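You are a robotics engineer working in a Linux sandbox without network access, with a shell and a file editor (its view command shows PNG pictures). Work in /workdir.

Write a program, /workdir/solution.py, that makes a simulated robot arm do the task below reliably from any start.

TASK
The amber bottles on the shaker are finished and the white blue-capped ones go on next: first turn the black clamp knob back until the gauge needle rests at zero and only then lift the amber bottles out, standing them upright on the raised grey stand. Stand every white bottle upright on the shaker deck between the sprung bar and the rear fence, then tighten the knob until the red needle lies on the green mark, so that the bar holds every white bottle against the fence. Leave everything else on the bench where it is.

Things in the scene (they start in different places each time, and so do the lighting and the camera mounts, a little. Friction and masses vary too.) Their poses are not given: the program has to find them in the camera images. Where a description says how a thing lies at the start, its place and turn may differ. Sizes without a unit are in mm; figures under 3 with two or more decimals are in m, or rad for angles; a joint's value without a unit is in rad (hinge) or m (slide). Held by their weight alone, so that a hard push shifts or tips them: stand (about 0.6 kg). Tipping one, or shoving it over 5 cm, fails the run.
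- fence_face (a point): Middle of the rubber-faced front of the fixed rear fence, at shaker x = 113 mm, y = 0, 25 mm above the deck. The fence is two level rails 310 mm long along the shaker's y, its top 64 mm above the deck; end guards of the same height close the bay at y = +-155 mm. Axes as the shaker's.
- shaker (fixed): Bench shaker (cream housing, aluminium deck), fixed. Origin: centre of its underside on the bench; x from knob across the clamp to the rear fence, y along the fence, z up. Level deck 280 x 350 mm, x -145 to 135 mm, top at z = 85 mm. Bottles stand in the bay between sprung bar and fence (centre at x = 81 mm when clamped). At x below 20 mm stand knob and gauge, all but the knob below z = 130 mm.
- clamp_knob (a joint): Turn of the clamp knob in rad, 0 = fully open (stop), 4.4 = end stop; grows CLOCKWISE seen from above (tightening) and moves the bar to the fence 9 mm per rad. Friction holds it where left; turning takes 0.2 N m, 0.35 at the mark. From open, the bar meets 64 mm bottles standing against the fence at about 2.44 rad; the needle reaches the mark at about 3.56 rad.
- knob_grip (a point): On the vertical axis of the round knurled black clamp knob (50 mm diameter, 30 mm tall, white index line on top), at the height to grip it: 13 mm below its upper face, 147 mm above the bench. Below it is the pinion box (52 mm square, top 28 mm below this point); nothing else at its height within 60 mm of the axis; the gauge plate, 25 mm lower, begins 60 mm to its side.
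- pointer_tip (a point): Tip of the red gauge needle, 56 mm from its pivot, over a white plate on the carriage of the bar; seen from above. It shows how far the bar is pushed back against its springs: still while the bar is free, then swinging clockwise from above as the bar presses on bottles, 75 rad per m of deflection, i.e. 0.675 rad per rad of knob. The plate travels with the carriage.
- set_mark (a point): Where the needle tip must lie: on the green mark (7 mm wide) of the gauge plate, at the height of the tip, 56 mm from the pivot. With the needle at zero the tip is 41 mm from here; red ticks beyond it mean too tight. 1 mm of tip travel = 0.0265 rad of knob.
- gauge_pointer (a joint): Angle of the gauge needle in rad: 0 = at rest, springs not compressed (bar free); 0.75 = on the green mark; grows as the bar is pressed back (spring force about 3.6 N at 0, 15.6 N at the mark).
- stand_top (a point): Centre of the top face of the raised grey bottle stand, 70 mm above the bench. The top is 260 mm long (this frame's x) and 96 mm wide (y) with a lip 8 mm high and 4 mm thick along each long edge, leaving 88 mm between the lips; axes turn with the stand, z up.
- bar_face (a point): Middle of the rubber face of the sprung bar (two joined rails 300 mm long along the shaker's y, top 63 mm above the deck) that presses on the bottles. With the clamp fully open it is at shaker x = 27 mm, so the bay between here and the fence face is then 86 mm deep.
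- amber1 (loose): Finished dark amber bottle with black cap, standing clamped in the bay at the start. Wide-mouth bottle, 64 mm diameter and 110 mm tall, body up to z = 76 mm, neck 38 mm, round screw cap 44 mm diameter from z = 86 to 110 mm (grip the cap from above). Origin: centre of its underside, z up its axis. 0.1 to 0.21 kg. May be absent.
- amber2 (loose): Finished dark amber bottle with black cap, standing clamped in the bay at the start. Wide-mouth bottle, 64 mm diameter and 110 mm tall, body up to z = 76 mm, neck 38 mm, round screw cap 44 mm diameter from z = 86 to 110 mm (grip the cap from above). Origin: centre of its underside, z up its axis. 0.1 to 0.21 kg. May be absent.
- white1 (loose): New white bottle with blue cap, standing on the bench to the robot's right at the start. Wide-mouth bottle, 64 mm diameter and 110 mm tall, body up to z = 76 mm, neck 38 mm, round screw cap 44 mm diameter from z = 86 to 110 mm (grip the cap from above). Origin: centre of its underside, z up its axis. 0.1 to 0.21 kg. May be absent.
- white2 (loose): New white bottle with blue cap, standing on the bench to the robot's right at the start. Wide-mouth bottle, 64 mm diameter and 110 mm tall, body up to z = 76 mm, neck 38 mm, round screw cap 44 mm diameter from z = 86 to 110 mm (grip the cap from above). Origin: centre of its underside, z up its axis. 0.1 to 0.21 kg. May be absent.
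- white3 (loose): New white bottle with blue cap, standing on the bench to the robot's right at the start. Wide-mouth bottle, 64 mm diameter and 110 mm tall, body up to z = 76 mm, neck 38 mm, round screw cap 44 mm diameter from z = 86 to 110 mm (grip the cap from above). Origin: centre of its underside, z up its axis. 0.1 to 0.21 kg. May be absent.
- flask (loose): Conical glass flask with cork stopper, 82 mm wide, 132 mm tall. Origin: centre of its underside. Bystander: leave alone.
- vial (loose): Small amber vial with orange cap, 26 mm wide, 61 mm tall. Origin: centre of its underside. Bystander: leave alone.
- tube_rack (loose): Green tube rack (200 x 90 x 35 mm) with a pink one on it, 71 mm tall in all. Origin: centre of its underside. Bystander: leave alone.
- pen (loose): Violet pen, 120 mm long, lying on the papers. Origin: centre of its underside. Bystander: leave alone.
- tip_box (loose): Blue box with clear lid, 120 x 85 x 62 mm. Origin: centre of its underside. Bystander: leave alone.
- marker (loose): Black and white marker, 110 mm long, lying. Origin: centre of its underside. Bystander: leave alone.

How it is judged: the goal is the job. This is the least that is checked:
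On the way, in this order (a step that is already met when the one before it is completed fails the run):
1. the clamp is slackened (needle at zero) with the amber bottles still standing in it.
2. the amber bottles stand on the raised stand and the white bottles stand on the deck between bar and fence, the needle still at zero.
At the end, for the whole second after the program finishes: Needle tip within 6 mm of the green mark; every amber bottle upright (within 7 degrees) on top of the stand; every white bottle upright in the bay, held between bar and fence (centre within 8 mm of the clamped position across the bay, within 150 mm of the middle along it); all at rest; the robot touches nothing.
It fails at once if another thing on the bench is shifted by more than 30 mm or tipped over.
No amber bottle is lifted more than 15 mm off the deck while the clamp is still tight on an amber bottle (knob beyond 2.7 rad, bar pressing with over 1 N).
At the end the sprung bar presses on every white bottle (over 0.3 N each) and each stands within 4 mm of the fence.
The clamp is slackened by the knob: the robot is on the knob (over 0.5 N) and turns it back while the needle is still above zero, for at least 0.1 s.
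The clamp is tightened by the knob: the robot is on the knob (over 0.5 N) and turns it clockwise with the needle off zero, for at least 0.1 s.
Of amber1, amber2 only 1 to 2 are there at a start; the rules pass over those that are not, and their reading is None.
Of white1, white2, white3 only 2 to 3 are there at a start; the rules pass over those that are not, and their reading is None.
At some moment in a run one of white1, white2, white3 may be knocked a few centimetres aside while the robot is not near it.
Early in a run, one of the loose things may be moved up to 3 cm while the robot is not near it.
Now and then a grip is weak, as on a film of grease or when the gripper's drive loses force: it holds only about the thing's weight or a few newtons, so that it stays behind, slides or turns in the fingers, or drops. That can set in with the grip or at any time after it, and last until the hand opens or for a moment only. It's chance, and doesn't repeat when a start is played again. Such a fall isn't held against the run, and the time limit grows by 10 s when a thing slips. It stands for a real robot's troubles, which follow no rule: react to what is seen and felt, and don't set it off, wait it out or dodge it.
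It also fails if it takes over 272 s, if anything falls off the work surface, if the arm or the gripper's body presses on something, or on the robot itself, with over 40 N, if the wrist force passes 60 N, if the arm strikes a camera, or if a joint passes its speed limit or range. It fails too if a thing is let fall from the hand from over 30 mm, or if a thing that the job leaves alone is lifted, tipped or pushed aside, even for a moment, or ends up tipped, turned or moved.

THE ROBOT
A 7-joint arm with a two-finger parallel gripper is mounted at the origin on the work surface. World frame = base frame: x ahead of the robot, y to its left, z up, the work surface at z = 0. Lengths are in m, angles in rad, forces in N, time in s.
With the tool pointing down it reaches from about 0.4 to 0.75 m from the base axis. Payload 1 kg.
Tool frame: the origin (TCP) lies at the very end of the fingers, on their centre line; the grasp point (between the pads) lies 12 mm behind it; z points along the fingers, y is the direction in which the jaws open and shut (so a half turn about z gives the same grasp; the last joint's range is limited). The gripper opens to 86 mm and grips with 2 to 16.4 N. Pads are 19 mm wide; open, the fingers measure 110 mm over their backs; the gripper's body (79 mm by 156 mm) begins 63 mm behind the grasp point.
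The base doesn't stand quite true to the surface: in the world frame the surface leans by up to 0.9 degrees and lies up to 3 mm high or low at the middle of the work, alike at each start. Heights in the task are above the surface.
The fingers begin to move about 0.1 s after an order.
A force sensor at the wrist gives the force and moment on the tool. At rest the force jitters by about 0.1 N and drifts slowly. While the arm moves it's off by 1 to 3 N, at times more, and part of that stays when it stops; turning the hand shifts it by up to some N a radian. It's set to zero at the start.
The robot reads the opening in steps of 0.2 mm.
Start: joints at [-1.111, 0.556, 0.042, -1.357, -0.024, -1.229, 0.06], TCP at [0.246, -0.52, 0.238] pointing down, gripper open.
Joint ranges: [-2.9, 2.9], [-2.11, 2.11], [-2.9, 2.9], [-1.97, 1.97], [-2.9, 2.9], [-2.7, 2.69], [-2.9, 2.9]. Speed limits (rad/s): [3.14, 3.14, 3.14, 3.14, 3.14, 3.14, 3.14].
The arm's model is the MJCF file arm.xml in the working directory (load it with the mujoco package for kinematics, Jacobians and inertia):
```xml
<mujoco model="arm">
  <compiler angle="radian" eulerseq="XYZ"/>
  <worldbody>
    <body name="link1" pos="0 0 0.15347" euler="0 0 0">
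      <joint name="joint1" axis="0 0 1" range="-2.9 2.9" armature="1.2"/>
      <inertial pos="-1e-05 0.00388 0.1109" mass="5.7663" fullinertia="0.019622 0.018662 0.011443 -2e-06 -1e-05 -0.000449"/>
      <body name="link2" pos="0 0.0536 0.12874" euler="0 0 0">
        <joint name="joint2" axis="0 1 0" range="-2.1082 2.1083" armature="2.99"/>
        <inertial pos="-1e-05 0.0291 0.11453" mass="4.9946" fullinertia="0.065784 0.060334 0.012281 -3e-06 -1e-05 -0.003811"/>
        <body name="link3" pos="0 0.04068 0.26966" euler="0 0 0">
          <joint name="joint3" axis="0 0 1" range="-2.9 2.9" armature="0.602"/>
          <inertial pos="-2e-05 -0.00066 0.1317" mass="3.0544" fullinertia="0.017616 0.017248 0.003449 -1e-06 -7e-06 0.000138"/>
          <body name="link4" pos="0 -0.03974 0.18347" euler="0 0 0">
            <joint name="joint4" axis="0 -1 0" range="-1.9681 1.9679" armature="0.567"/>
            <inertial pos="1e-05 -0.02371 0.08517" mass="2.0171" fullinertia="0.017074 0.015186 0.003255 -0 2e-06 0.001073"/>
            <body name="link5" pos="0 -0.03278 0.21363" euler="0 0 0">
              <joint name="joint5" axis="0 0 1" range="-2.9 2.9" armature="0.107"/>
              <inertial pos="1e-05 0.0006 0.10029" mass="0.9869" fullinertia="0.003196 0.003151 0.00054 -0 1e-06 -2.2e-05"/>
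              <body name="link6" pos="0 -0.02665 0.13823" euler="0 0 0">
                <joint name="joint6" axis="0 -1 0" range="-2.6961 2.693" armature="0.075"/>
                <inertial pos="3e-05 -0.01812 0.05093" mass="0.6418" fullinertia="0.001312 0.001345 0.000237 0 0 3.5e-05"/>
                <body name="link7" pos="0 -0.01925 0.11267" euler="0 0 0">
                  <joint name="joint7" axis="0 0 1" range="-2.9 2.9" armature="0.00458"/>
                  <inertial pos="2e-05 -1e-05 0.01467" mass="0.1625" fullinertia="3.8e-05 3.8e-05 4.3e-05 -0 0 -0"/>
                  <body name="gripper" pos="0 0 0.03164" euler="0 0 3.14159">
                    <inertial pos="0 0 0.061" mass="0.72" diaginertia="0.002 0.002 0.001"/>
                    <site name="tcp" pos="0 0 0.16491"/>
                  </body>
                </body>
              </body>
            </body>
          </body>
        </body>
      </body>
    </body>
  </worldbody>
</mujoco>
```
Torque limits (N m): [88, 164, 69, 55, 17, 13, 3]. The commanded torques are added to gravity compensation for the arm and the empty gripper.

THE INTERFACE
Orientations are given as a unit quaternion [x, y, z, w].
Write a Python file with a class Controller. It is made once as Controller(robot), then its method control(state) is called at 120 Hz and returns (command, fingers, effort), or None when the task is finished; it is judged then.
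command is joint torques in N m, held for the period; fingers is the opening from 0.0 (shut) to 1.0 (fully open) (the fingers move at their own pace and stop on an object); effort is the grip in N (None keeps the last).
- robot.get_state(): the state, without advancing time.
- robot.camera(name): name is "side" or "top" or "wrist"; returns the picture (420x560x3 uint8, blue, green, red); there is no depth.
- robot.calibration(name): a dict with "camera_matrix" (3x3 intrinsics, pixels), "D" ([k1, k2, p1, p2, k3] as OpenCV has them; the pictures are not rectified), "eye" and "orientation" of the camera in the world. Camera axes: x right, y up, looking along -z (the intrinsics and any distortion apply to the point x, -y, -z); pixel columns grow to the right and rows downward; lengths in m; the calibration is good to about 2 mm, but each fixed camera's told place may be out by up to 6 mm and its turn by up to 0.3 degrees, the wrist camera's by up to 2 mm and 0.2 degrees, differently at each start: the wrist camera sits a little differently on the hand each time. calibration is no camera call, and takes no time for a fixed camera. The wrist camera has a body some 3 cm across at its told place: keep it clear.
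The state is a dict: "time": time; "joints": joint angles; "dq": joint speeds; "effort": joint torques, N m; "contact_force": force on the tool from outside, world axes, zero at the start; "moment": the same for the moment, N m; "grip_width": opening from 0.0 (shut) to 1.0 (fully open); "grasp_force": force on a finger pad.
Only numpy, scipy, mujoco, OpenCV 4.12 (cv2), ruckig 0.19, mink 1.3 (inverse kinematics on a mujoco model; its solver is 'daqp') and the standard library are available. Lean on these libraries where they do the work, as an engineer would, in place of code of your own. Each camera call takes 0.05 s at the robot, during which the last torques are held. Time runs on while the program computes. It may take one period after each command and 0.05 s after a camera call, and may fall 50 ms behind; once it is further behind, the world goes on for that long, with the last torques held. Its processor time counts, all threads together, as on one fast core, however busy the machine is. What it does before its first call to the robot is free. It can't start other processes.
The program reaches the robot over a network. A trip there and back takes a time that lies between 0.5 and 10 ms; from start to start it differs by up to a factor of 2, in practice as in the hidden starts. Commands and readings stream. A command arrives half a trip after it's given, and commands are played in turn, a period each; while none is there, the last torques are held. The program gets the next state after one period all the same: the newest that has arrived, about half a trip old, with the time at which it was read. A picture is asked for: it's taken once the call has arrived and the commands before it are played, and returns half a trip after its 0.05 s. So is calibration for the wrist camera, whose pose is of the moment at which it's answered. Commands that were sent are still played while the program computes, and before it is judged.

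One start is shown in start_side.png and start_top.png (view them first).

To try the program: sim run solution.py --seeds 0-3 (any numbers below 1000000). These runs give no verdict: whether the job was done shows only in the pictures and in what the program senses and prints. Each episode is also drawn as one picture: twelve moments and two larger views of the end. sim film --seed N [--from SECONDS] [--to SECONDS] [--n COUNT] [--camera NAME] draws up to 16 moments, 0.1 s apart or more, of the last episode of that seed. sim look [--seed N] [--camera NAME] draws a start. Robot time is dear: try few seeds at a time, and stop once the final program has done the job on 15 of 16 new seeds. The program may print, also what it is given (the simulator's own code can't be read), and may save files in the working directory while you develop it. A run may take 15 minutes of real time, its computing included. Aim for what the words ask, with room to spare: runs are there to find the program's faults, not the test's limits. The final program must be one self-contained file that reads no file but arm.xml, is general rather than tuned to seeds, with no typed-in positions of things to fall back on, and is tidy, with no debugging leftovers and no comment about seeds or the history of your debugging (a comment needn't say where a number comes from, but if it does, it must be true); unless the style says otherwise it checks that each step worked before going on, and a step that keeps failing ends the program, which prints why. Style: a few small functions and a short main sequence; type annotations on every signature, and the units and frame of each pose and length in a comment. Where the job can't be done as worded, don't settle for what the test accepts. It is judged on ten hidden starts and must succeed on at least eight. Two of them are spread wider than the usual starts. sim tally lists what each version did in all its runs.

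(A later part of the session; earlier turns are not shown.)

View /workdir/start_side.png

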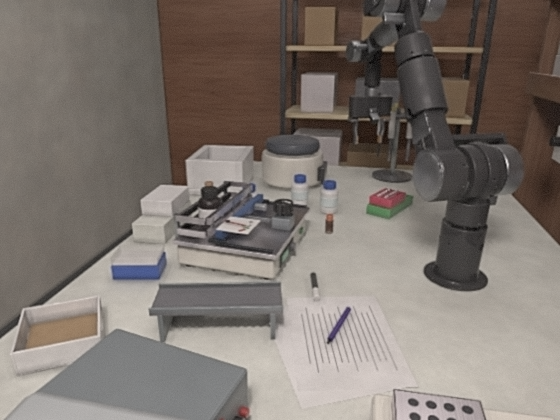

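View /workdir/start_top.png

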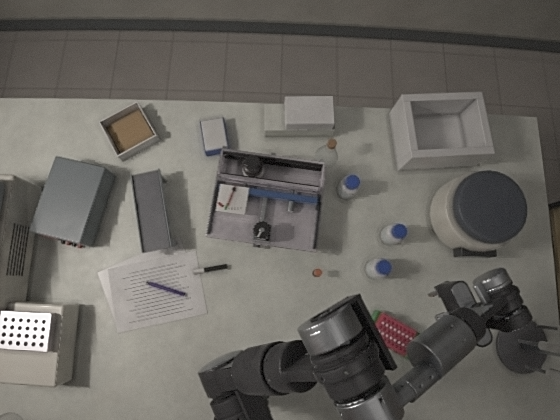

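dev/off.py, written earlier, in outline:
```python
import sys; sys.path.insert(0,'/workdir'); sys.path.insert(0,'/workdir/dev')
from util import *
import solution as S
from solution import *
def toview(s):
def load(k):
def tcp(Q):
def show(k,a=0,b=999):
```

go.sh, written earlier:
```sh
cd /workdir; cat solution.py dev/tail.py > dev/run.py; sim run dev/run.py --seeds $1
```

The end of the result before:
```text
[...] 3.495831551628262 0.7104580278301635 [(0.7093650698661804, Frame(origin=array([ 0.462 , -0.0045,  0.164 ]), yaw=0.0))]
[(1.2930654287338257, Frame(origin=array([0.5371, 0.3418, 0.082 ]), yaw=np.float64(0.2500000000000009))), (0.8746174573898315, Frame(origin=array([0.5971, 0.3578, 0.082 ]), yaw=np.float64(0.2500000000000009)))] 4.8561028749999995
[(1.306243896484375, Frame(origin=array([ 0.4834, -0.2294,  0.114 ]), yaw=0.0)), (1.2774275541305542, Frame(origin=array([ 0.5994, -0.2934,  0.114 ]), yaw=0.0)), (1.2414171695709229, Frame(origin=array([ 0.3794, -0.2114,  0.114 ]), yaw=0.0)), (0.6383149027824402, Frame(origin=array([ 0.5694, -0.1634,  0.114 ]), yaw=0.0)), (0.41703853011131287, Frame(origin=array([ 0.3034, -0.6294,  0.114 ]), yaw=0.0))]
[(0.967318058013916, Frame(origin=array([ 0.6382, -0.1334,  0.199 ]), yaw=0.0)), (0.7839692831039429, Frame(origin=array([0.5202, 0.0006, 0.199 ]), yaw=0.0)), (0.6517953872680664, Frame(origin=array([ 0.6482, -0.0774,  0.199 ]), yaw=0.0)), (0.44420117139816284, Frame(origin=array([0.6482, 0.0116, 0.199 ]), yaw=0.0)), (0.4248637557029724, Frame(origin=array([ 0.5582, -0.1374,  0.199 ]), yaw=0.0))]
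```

```bash
cd /workdir; time bash dev/go.sh 0
```

```text
seed 0: ran (60.1 s, 2.65 s of it while the program computed)
  peaks (forces smoothed over 0.04 s; joint_speed as a share of its limit): {'wrist_N': 6.04, 'joint_speed': 0.54}
  printed:
    [10.5] Frame(origin=array([ 0.5719, -0.0168,  0.0015]), yaw=np.float64(-0.10599999999999954)) [0.0009 0.0014 0.    ]
    [14.7] knob at 3.44 rad, needle at 0.68 rad
    [25.2] knob at 0.21 rad, needle at -0.01 rad
    [31.4]   cap [ 0.6376 -0.135   0.1965] [ 0.0778 -0.1106  0.195 ]
    [39.7]   touch 0.0020559613974108354 0.043975216273088605
    [42.2]   placed [-0.0014  0.0003  0.11  ]
    [45.1]   cap [ 0.3757 -0.2161  0.1115] [-0.1741 -0.2189  0.11  ]
    [54.5]   touch -0.0033607052692558037 0.043975216273088605
    [56.9]   placed [ 0.0015 -0.0012  0.11  ]
    [58.7] stopped: cannot see the bottle
    log 298146
seed 0 drawn, picture: /workdir/pics/film_15_0.png
1 run

real	2m17.182s
user	0m0.086s
sys	0m0.015s
```

```bash
cd /workdir/dev; python -c "
from off import *
show(298146);sheet(298146,cols=4,sc=0.8)
for f in load(298146)[2]: print(round(f['t'],1),f['shape'],f['views'],[(round(s,2),o,round(float(y),3)) for s,o,y in f['r']])
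"
```

View /workdir/m2.png

View /workdir/m.png

```text
0.3 CARRIAGE [0] [(1.15, array([ 0.588, -0.016,  0.122]), -0.1)]
10.5 CARRIAGE [3, 4] [(1.17, array([ 0.5805, -0.016 ,  0.122 ]), -0.1)]
10.5 CARRIAGE [3, 4] [(0.99, array([ 0.5795, -0.013 ,  0.113 ]), -0.1)]
10.5 CARRIAGE [3, 4] [(1.02, array([ 0.5795, -0.014 ,  0.1145]), -0.1)]
10.5 CARRIAGE [3, 4] [(1.05, array([ 0.5795, -0.014 ,  0.116 ]), -0.1)]
10.5 CARRIAGE [3, 4] [(1.08, array([ 0.5795, -0.015 ,  0.1175]), -0.1)]
10.5 CARRIAGE [3, 4] [(1.12, array([ 0.5805, -0.015 ,  0.119 ]), -0.1)]
10.5 CARRIAGE [3, 4] [(1.15, array([ 0.5805, -0.016 ,  0.1205]), -0.1)]
10.5 CARRIAGE [3, 4] [(1.17, array([ 0.5805, -0.016 ,  0.122 ]), -0.1)]
10.5 CARRIAGE [3, 4] [(1.18, array([ 0.5805, -0.017 ,  0.1235]), -0.1)]
10.5 CARRIAGE [3, 4] [(1.18, array([ 0.5815, -0.017 ,  0.125 ]), -0.1)]
10.5 CARRIAGE [3, 4] [(1.16, array([ 0.5815, -0.018 ,  0.1265]), -0.1)]
10.5 CARRIAGE [3, 4] [(1.13, array([ 0.5815, -0.018 ,  0.128 ]), -0.1)]
10.5 CARRIAGE [3, 4] [(1.07, array([ 0.5815, -0.018 ,  0.1295]), -0.1)]
10.5 CARRIAGE [3, 4] [(1.03, array([ 0.5825, -0.019 ,  0.131 ]), -0.1)]
10.5 KNOB [1] [(0.73, array([ 0.4631, -0.0043,  0.1615]), 0.0)]
10.5 KNOB [2] [(0.74, array([ 0.4601, -0.0058,  0.1615]), 0.0)]
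10.5 CARRIAGE [3, 4] [(1.21, array([ 0.5805, -0.017 ,  0.1235]), -0.106)]
13.3 BLACK_CAP [5] [(1.05, array([ 0.6355, -0.1364,  0.1965]), 0.0), (0.7, array([ 0.5245, -0.0134,  0.1965]), 0.0), (0.48, array([ 0.6305, -0.0724,  0.1965]), 0.0), (0.37, array([0.5295, 0.0786, 0.1965]), 0.0), (0.35, array([0.6045, 0.0776, 0.1965]), 0.0), (0.35, array([0.7085, 0.0006, 0.1965]), 0.0)]
27.3 STAND [0, 8] [(1.29, array([0.5392, 0.3452, 0.0795]), 0.25)]
28.7 STAND [9] [(1.37, array([0.5322, 0.3432, 0.0795]), 0.24)]
31.4 BLACK_CAP [10] [(1.01, array([ 0.6376, -0.135 ,  0.1965]), 0.0)]
42.2 BLACK_CAP [11] [(1.04, array([0.4836, 0.3299, 0.1815]), 0.0)]
42.6 BLUE_CAP [12] [(1.33, array([ 0.4839, -0.2293,  0.1115]), 0.0), (1.31, array([ 0.3799, -0.2133,  0.1115]), 0.0), (1.29, array([ 0.5999, -0.2953,  0.1115]), 0.0), (0.45, array([ 0.5419, -0.1593,  0.1115]), 0.0), (0.35, array([ 0.2659, -0.3953,  0.1115]), 0.0)]
45.1 BLUE_CAP [13] [(1.08, array([ 0.3757, -0.2161,  0.1115]), 0.0)]
56.9 BLUE_CAP [14] [(1.08, array([0.6555, 0.0664, 0.1965]), 0.0)]
58.7 BLUE_CAP [15] [(0.39, array([ 0.4363, -0.2237,  0.1115]), 0.0)]
```

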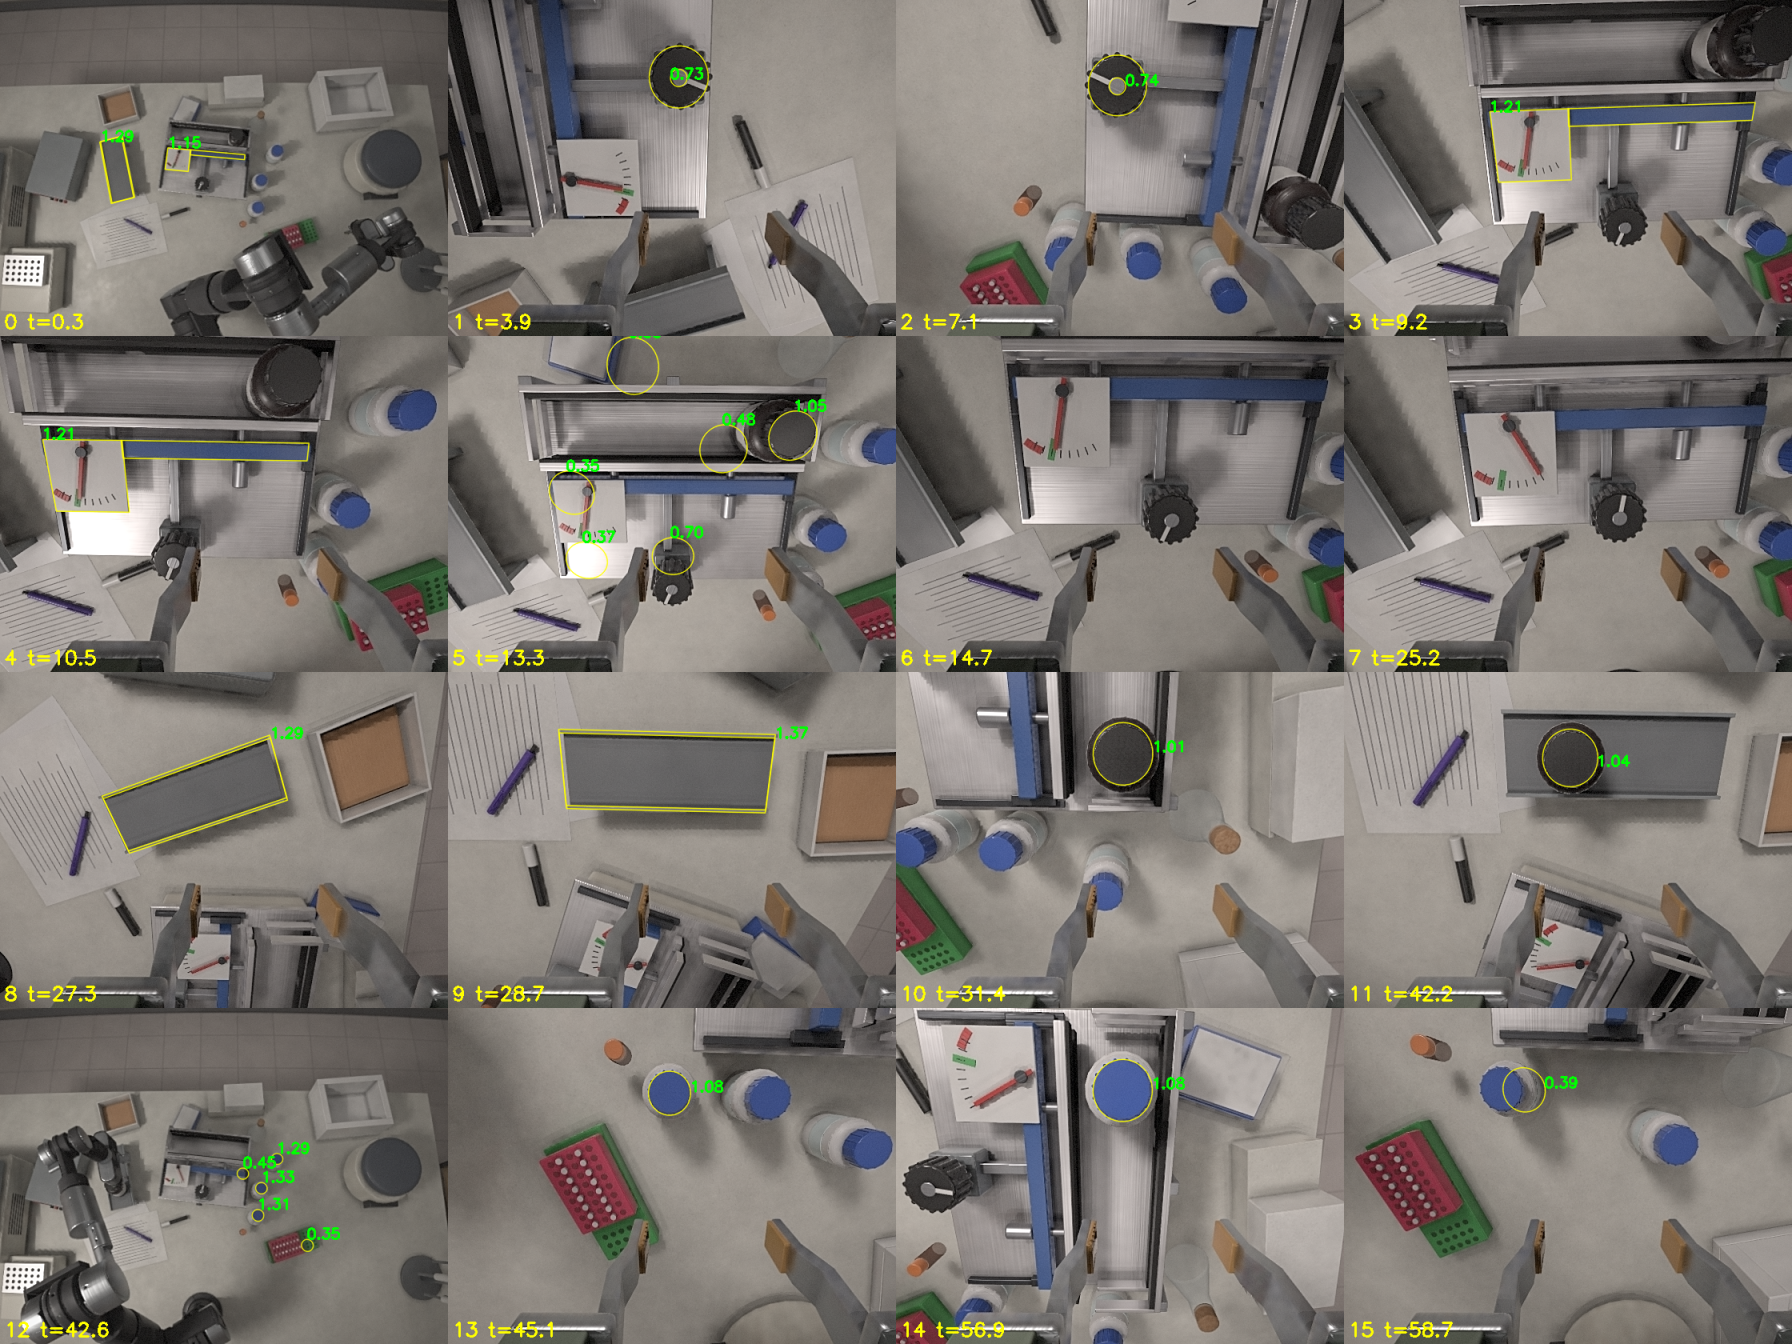

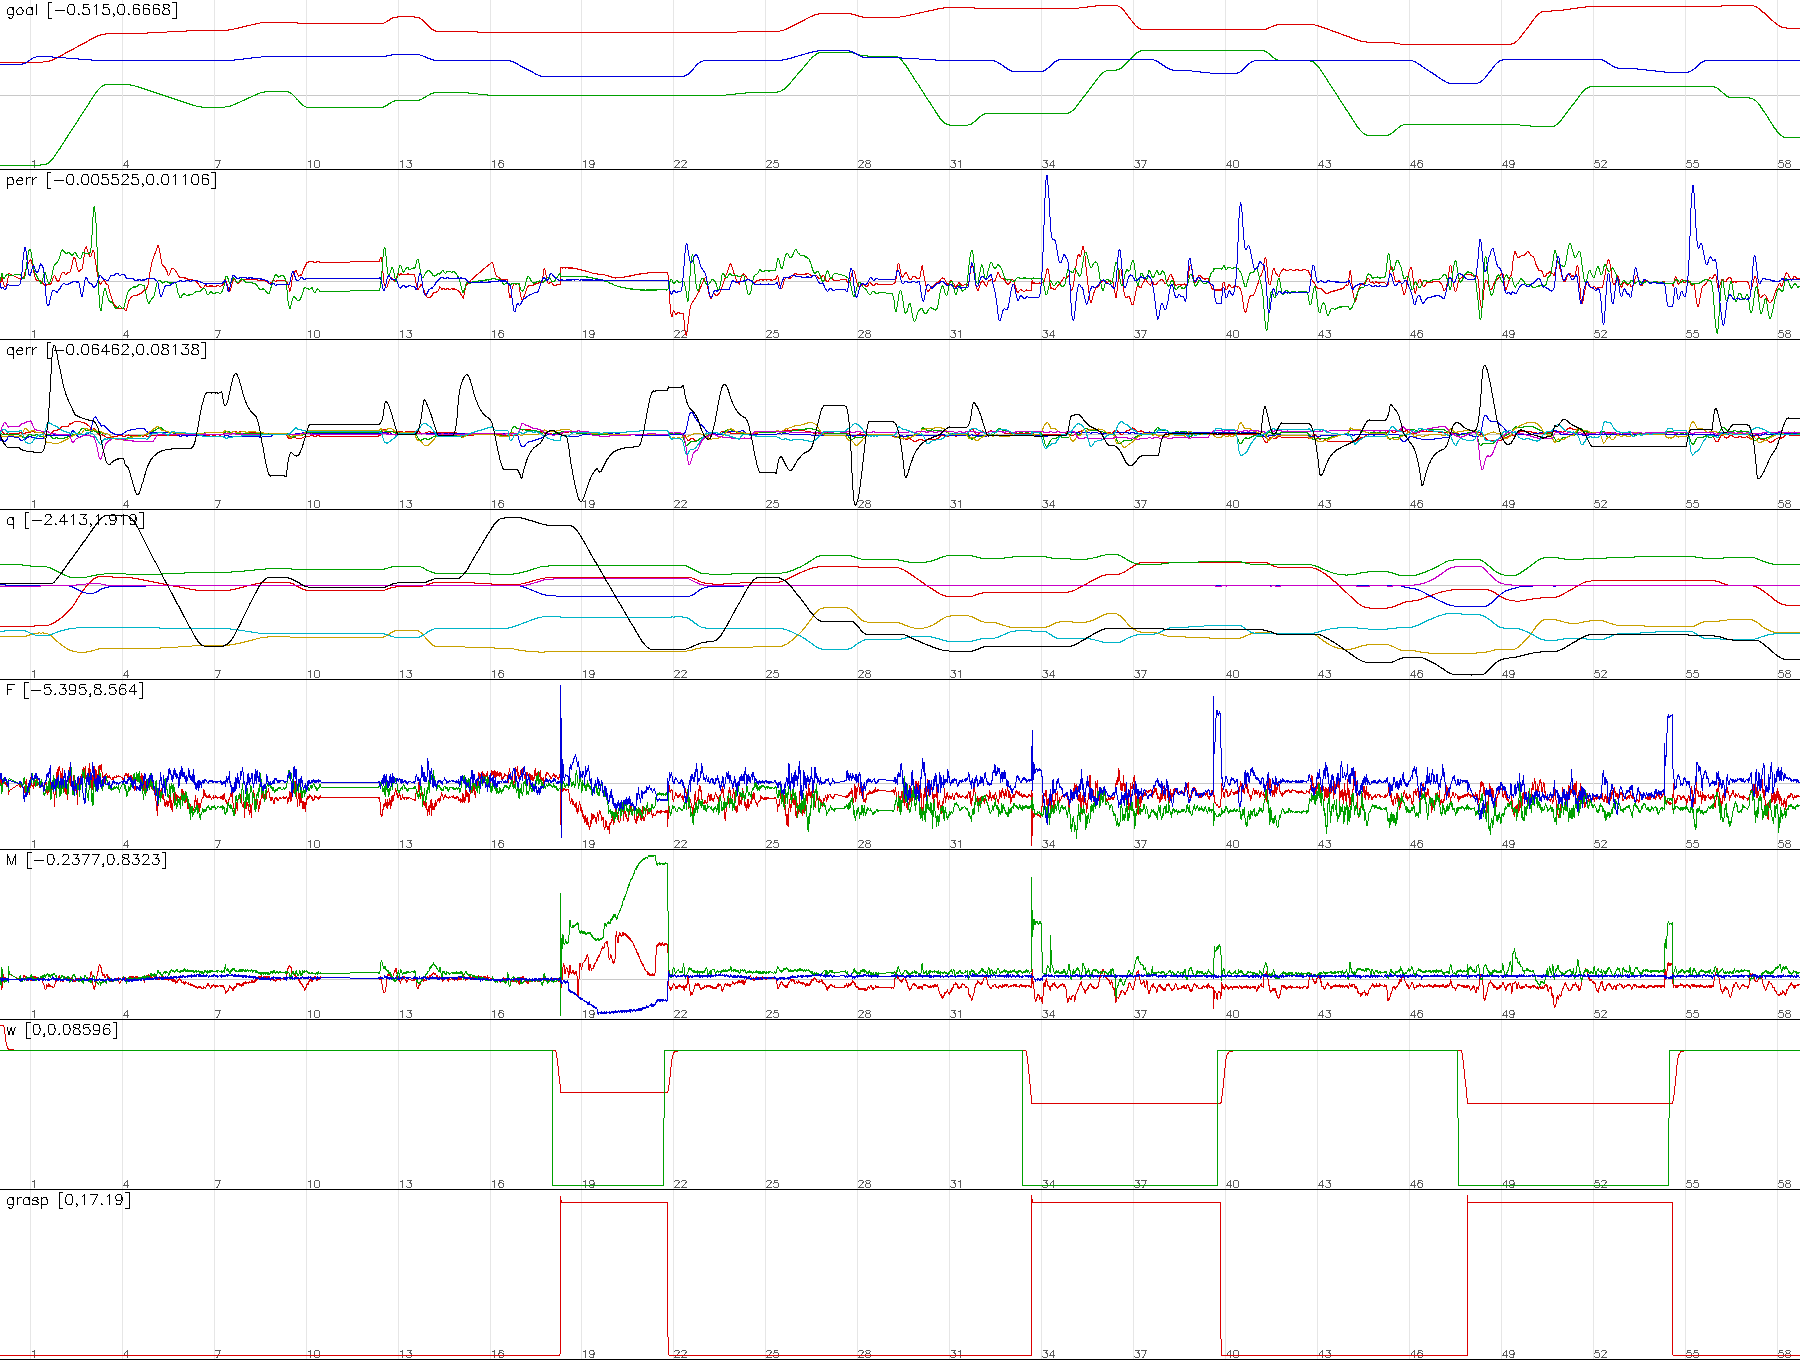

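```bash
cd /workdir/dev; python -c "
from off import *
vs,V,F,L=load(298146)
sh=Frame(np.array([0.5719,-0.0168,0.0015]),-0.106)
for n,shape,p in ((10,black,[0.6376,-0.135,0.1965]),(5,black,[0.6355,-0.1364,0.1965]),(11,black,[0.4836,0.3299,0.1815]),(13,blue,[0.3757,-0.2161,0.1115]),(14,blue,[0.6555,0.0664,0.1965])):
  for step in (0.0007,0.001,0.0015,0.002):
    print(n,step,[round(find_all([vs[n]],Shape(shape,[(0,0,d)]),np.array(p),0.005,step)[0][0],2) for d in np.arange(0.042,0.0485,0.001)])
for n in (1,2):
  for step in (0.0005,0.001):
    print('knob',[round(find_all([vs[n]],Shape(black,[(0,0,d)]),np.array([0.4616,-0.005,0.1615]),0.005,step)[0][0],2) for d in list(np.arange(0.047,0.055,0.001))+[0.012,0.013,0.014,0.015,0.016]])
ims=[]
for n,z in ((5,0.149),(10,0.149),(14,0.149)):
    im=vs[n].plan(sh.at(0.06,0,z),400,0.0005); im=cv2.warpAffine(im,cv2.getRotationMatrix2D((400,400),-np.degrees(sh.yaw),1),(801,801))
    for x in (0.113,0.049,0.027): cv2.line(im,(0,int(400+(x-0.06)/0.0005)),(800,int(400+(x-0.06)/0.0005)),(0,255,255))
    for y in (-0.155,0.155,0): cv2.line(im,(int(400+y/0.0005),0),(int(400+y/0.0005),800),(0,255,255))
    ims.append(im[250:570][::-1,::-1])
cv2.imwrite('../m.png',cv2.resize(np.vstack(ims),None,fx=1.5,fy=1.5))
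"
```

View /workdir/m.png

```text
10 0.0007 [1.03, 0.97, 1.02, 1.04, 1.11, 1.16, 1.14]
10 0.001 [1.08, 1.09, 1.12, 1.11, 1.18, 1.22, 1.2]
10 0.0015 [1.08, 1.06, 1.09, 1.14, 1.19, 1.21, 1.23]
10 0.002 [1.07, 1.08, 1.14, 1.18, 1.21, 1.21, 1.2]
5 0.0007 [1.09, 1.09, 1.04, 1.01, 0.99, 0.98, 0.95]
5 0.001 [1.08, 1.08, 1.05, 1.01, 1.02, 1.02, 0.98]
5 0.0015 [1.09, 1.07, 1.05, 1.05, 1.07, 1.06, 1.03]
5 0.002 [1.11, 1.09, 1.06, 1.02, 1.03, 1.04, 1.02]
11 0.0007 [0.98, 1.02, 1.04, 1.05, 1.04, 1.14, 1.17]
11 0.001 [1.09, 1.13, 1.17, 1.17, 1.14, 1.2, 1.21]
11 0.0015 [1.17, 1.22, 1.22, 1.2, 1.21, 1.24, 1.26]
11 0.002 [1.09, 1.08, 1.09, 1.13, 1.17, 1.2, 1.2]
13 0.0007 [1.13, 1.09, 1.08, 1.03, 0.95, 0.98, 1.02]
13 0.001 [1.18, 1.17, 1.18, 1.15, 1.1, 1.05, 1.08]
13 0.0015 [1.29, 1.29, 1.28, 1.26, 1.21, 1.14, 1.13]
13 0.002 [1.31, 1.3, 1.29, 1.27, 1.24, 1.2, 1.16]
14 0.0007 [1.16, 1.12, 1.08, 0.98, 1.04, 1.06, 1.07]
14 0.001 [1.21, 1.2, 1.17, 1.11, 1.13, 1.14, 1.14]
14 0.0015 [1.3, 1.29, 1.27, 1.24, 1.23, 1.23, 1.21]
14 0.002 [1.31, 1.3, 1.28, 1.26, 1.26, 1.25, 1.23]
knob [0.84, 0.86, 0.75, 0.74, 0.72, 0.71, 0.72, 0.73, 0.58, 0.78, 0.85, 0.81, 0.54]
knob [0.76, 0.75, 0.77, 0.78, 0.8, 0.82, 0.82, 0.8, 0.7, 0.78, 0.8, 0.76, 0.68]
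knob [0.85, 0.84, 0.73, 0.74, 0.72, 0.73, 0.7, 0.73, 0.56, 0.78, 0.84, 0.79, 0.57]
knob [0.7, 0.74, 0.76, 0.75, 0.76, 0.78, 0.77, 0.78, 0.7, 0.75, 0.77, 0.72, 0.62]
[ WARN:0@3.635] global loadsave.cpp:1063 imwrite_ Unsupported depth image for selected encoder is fallbacked to CV_8U.
```

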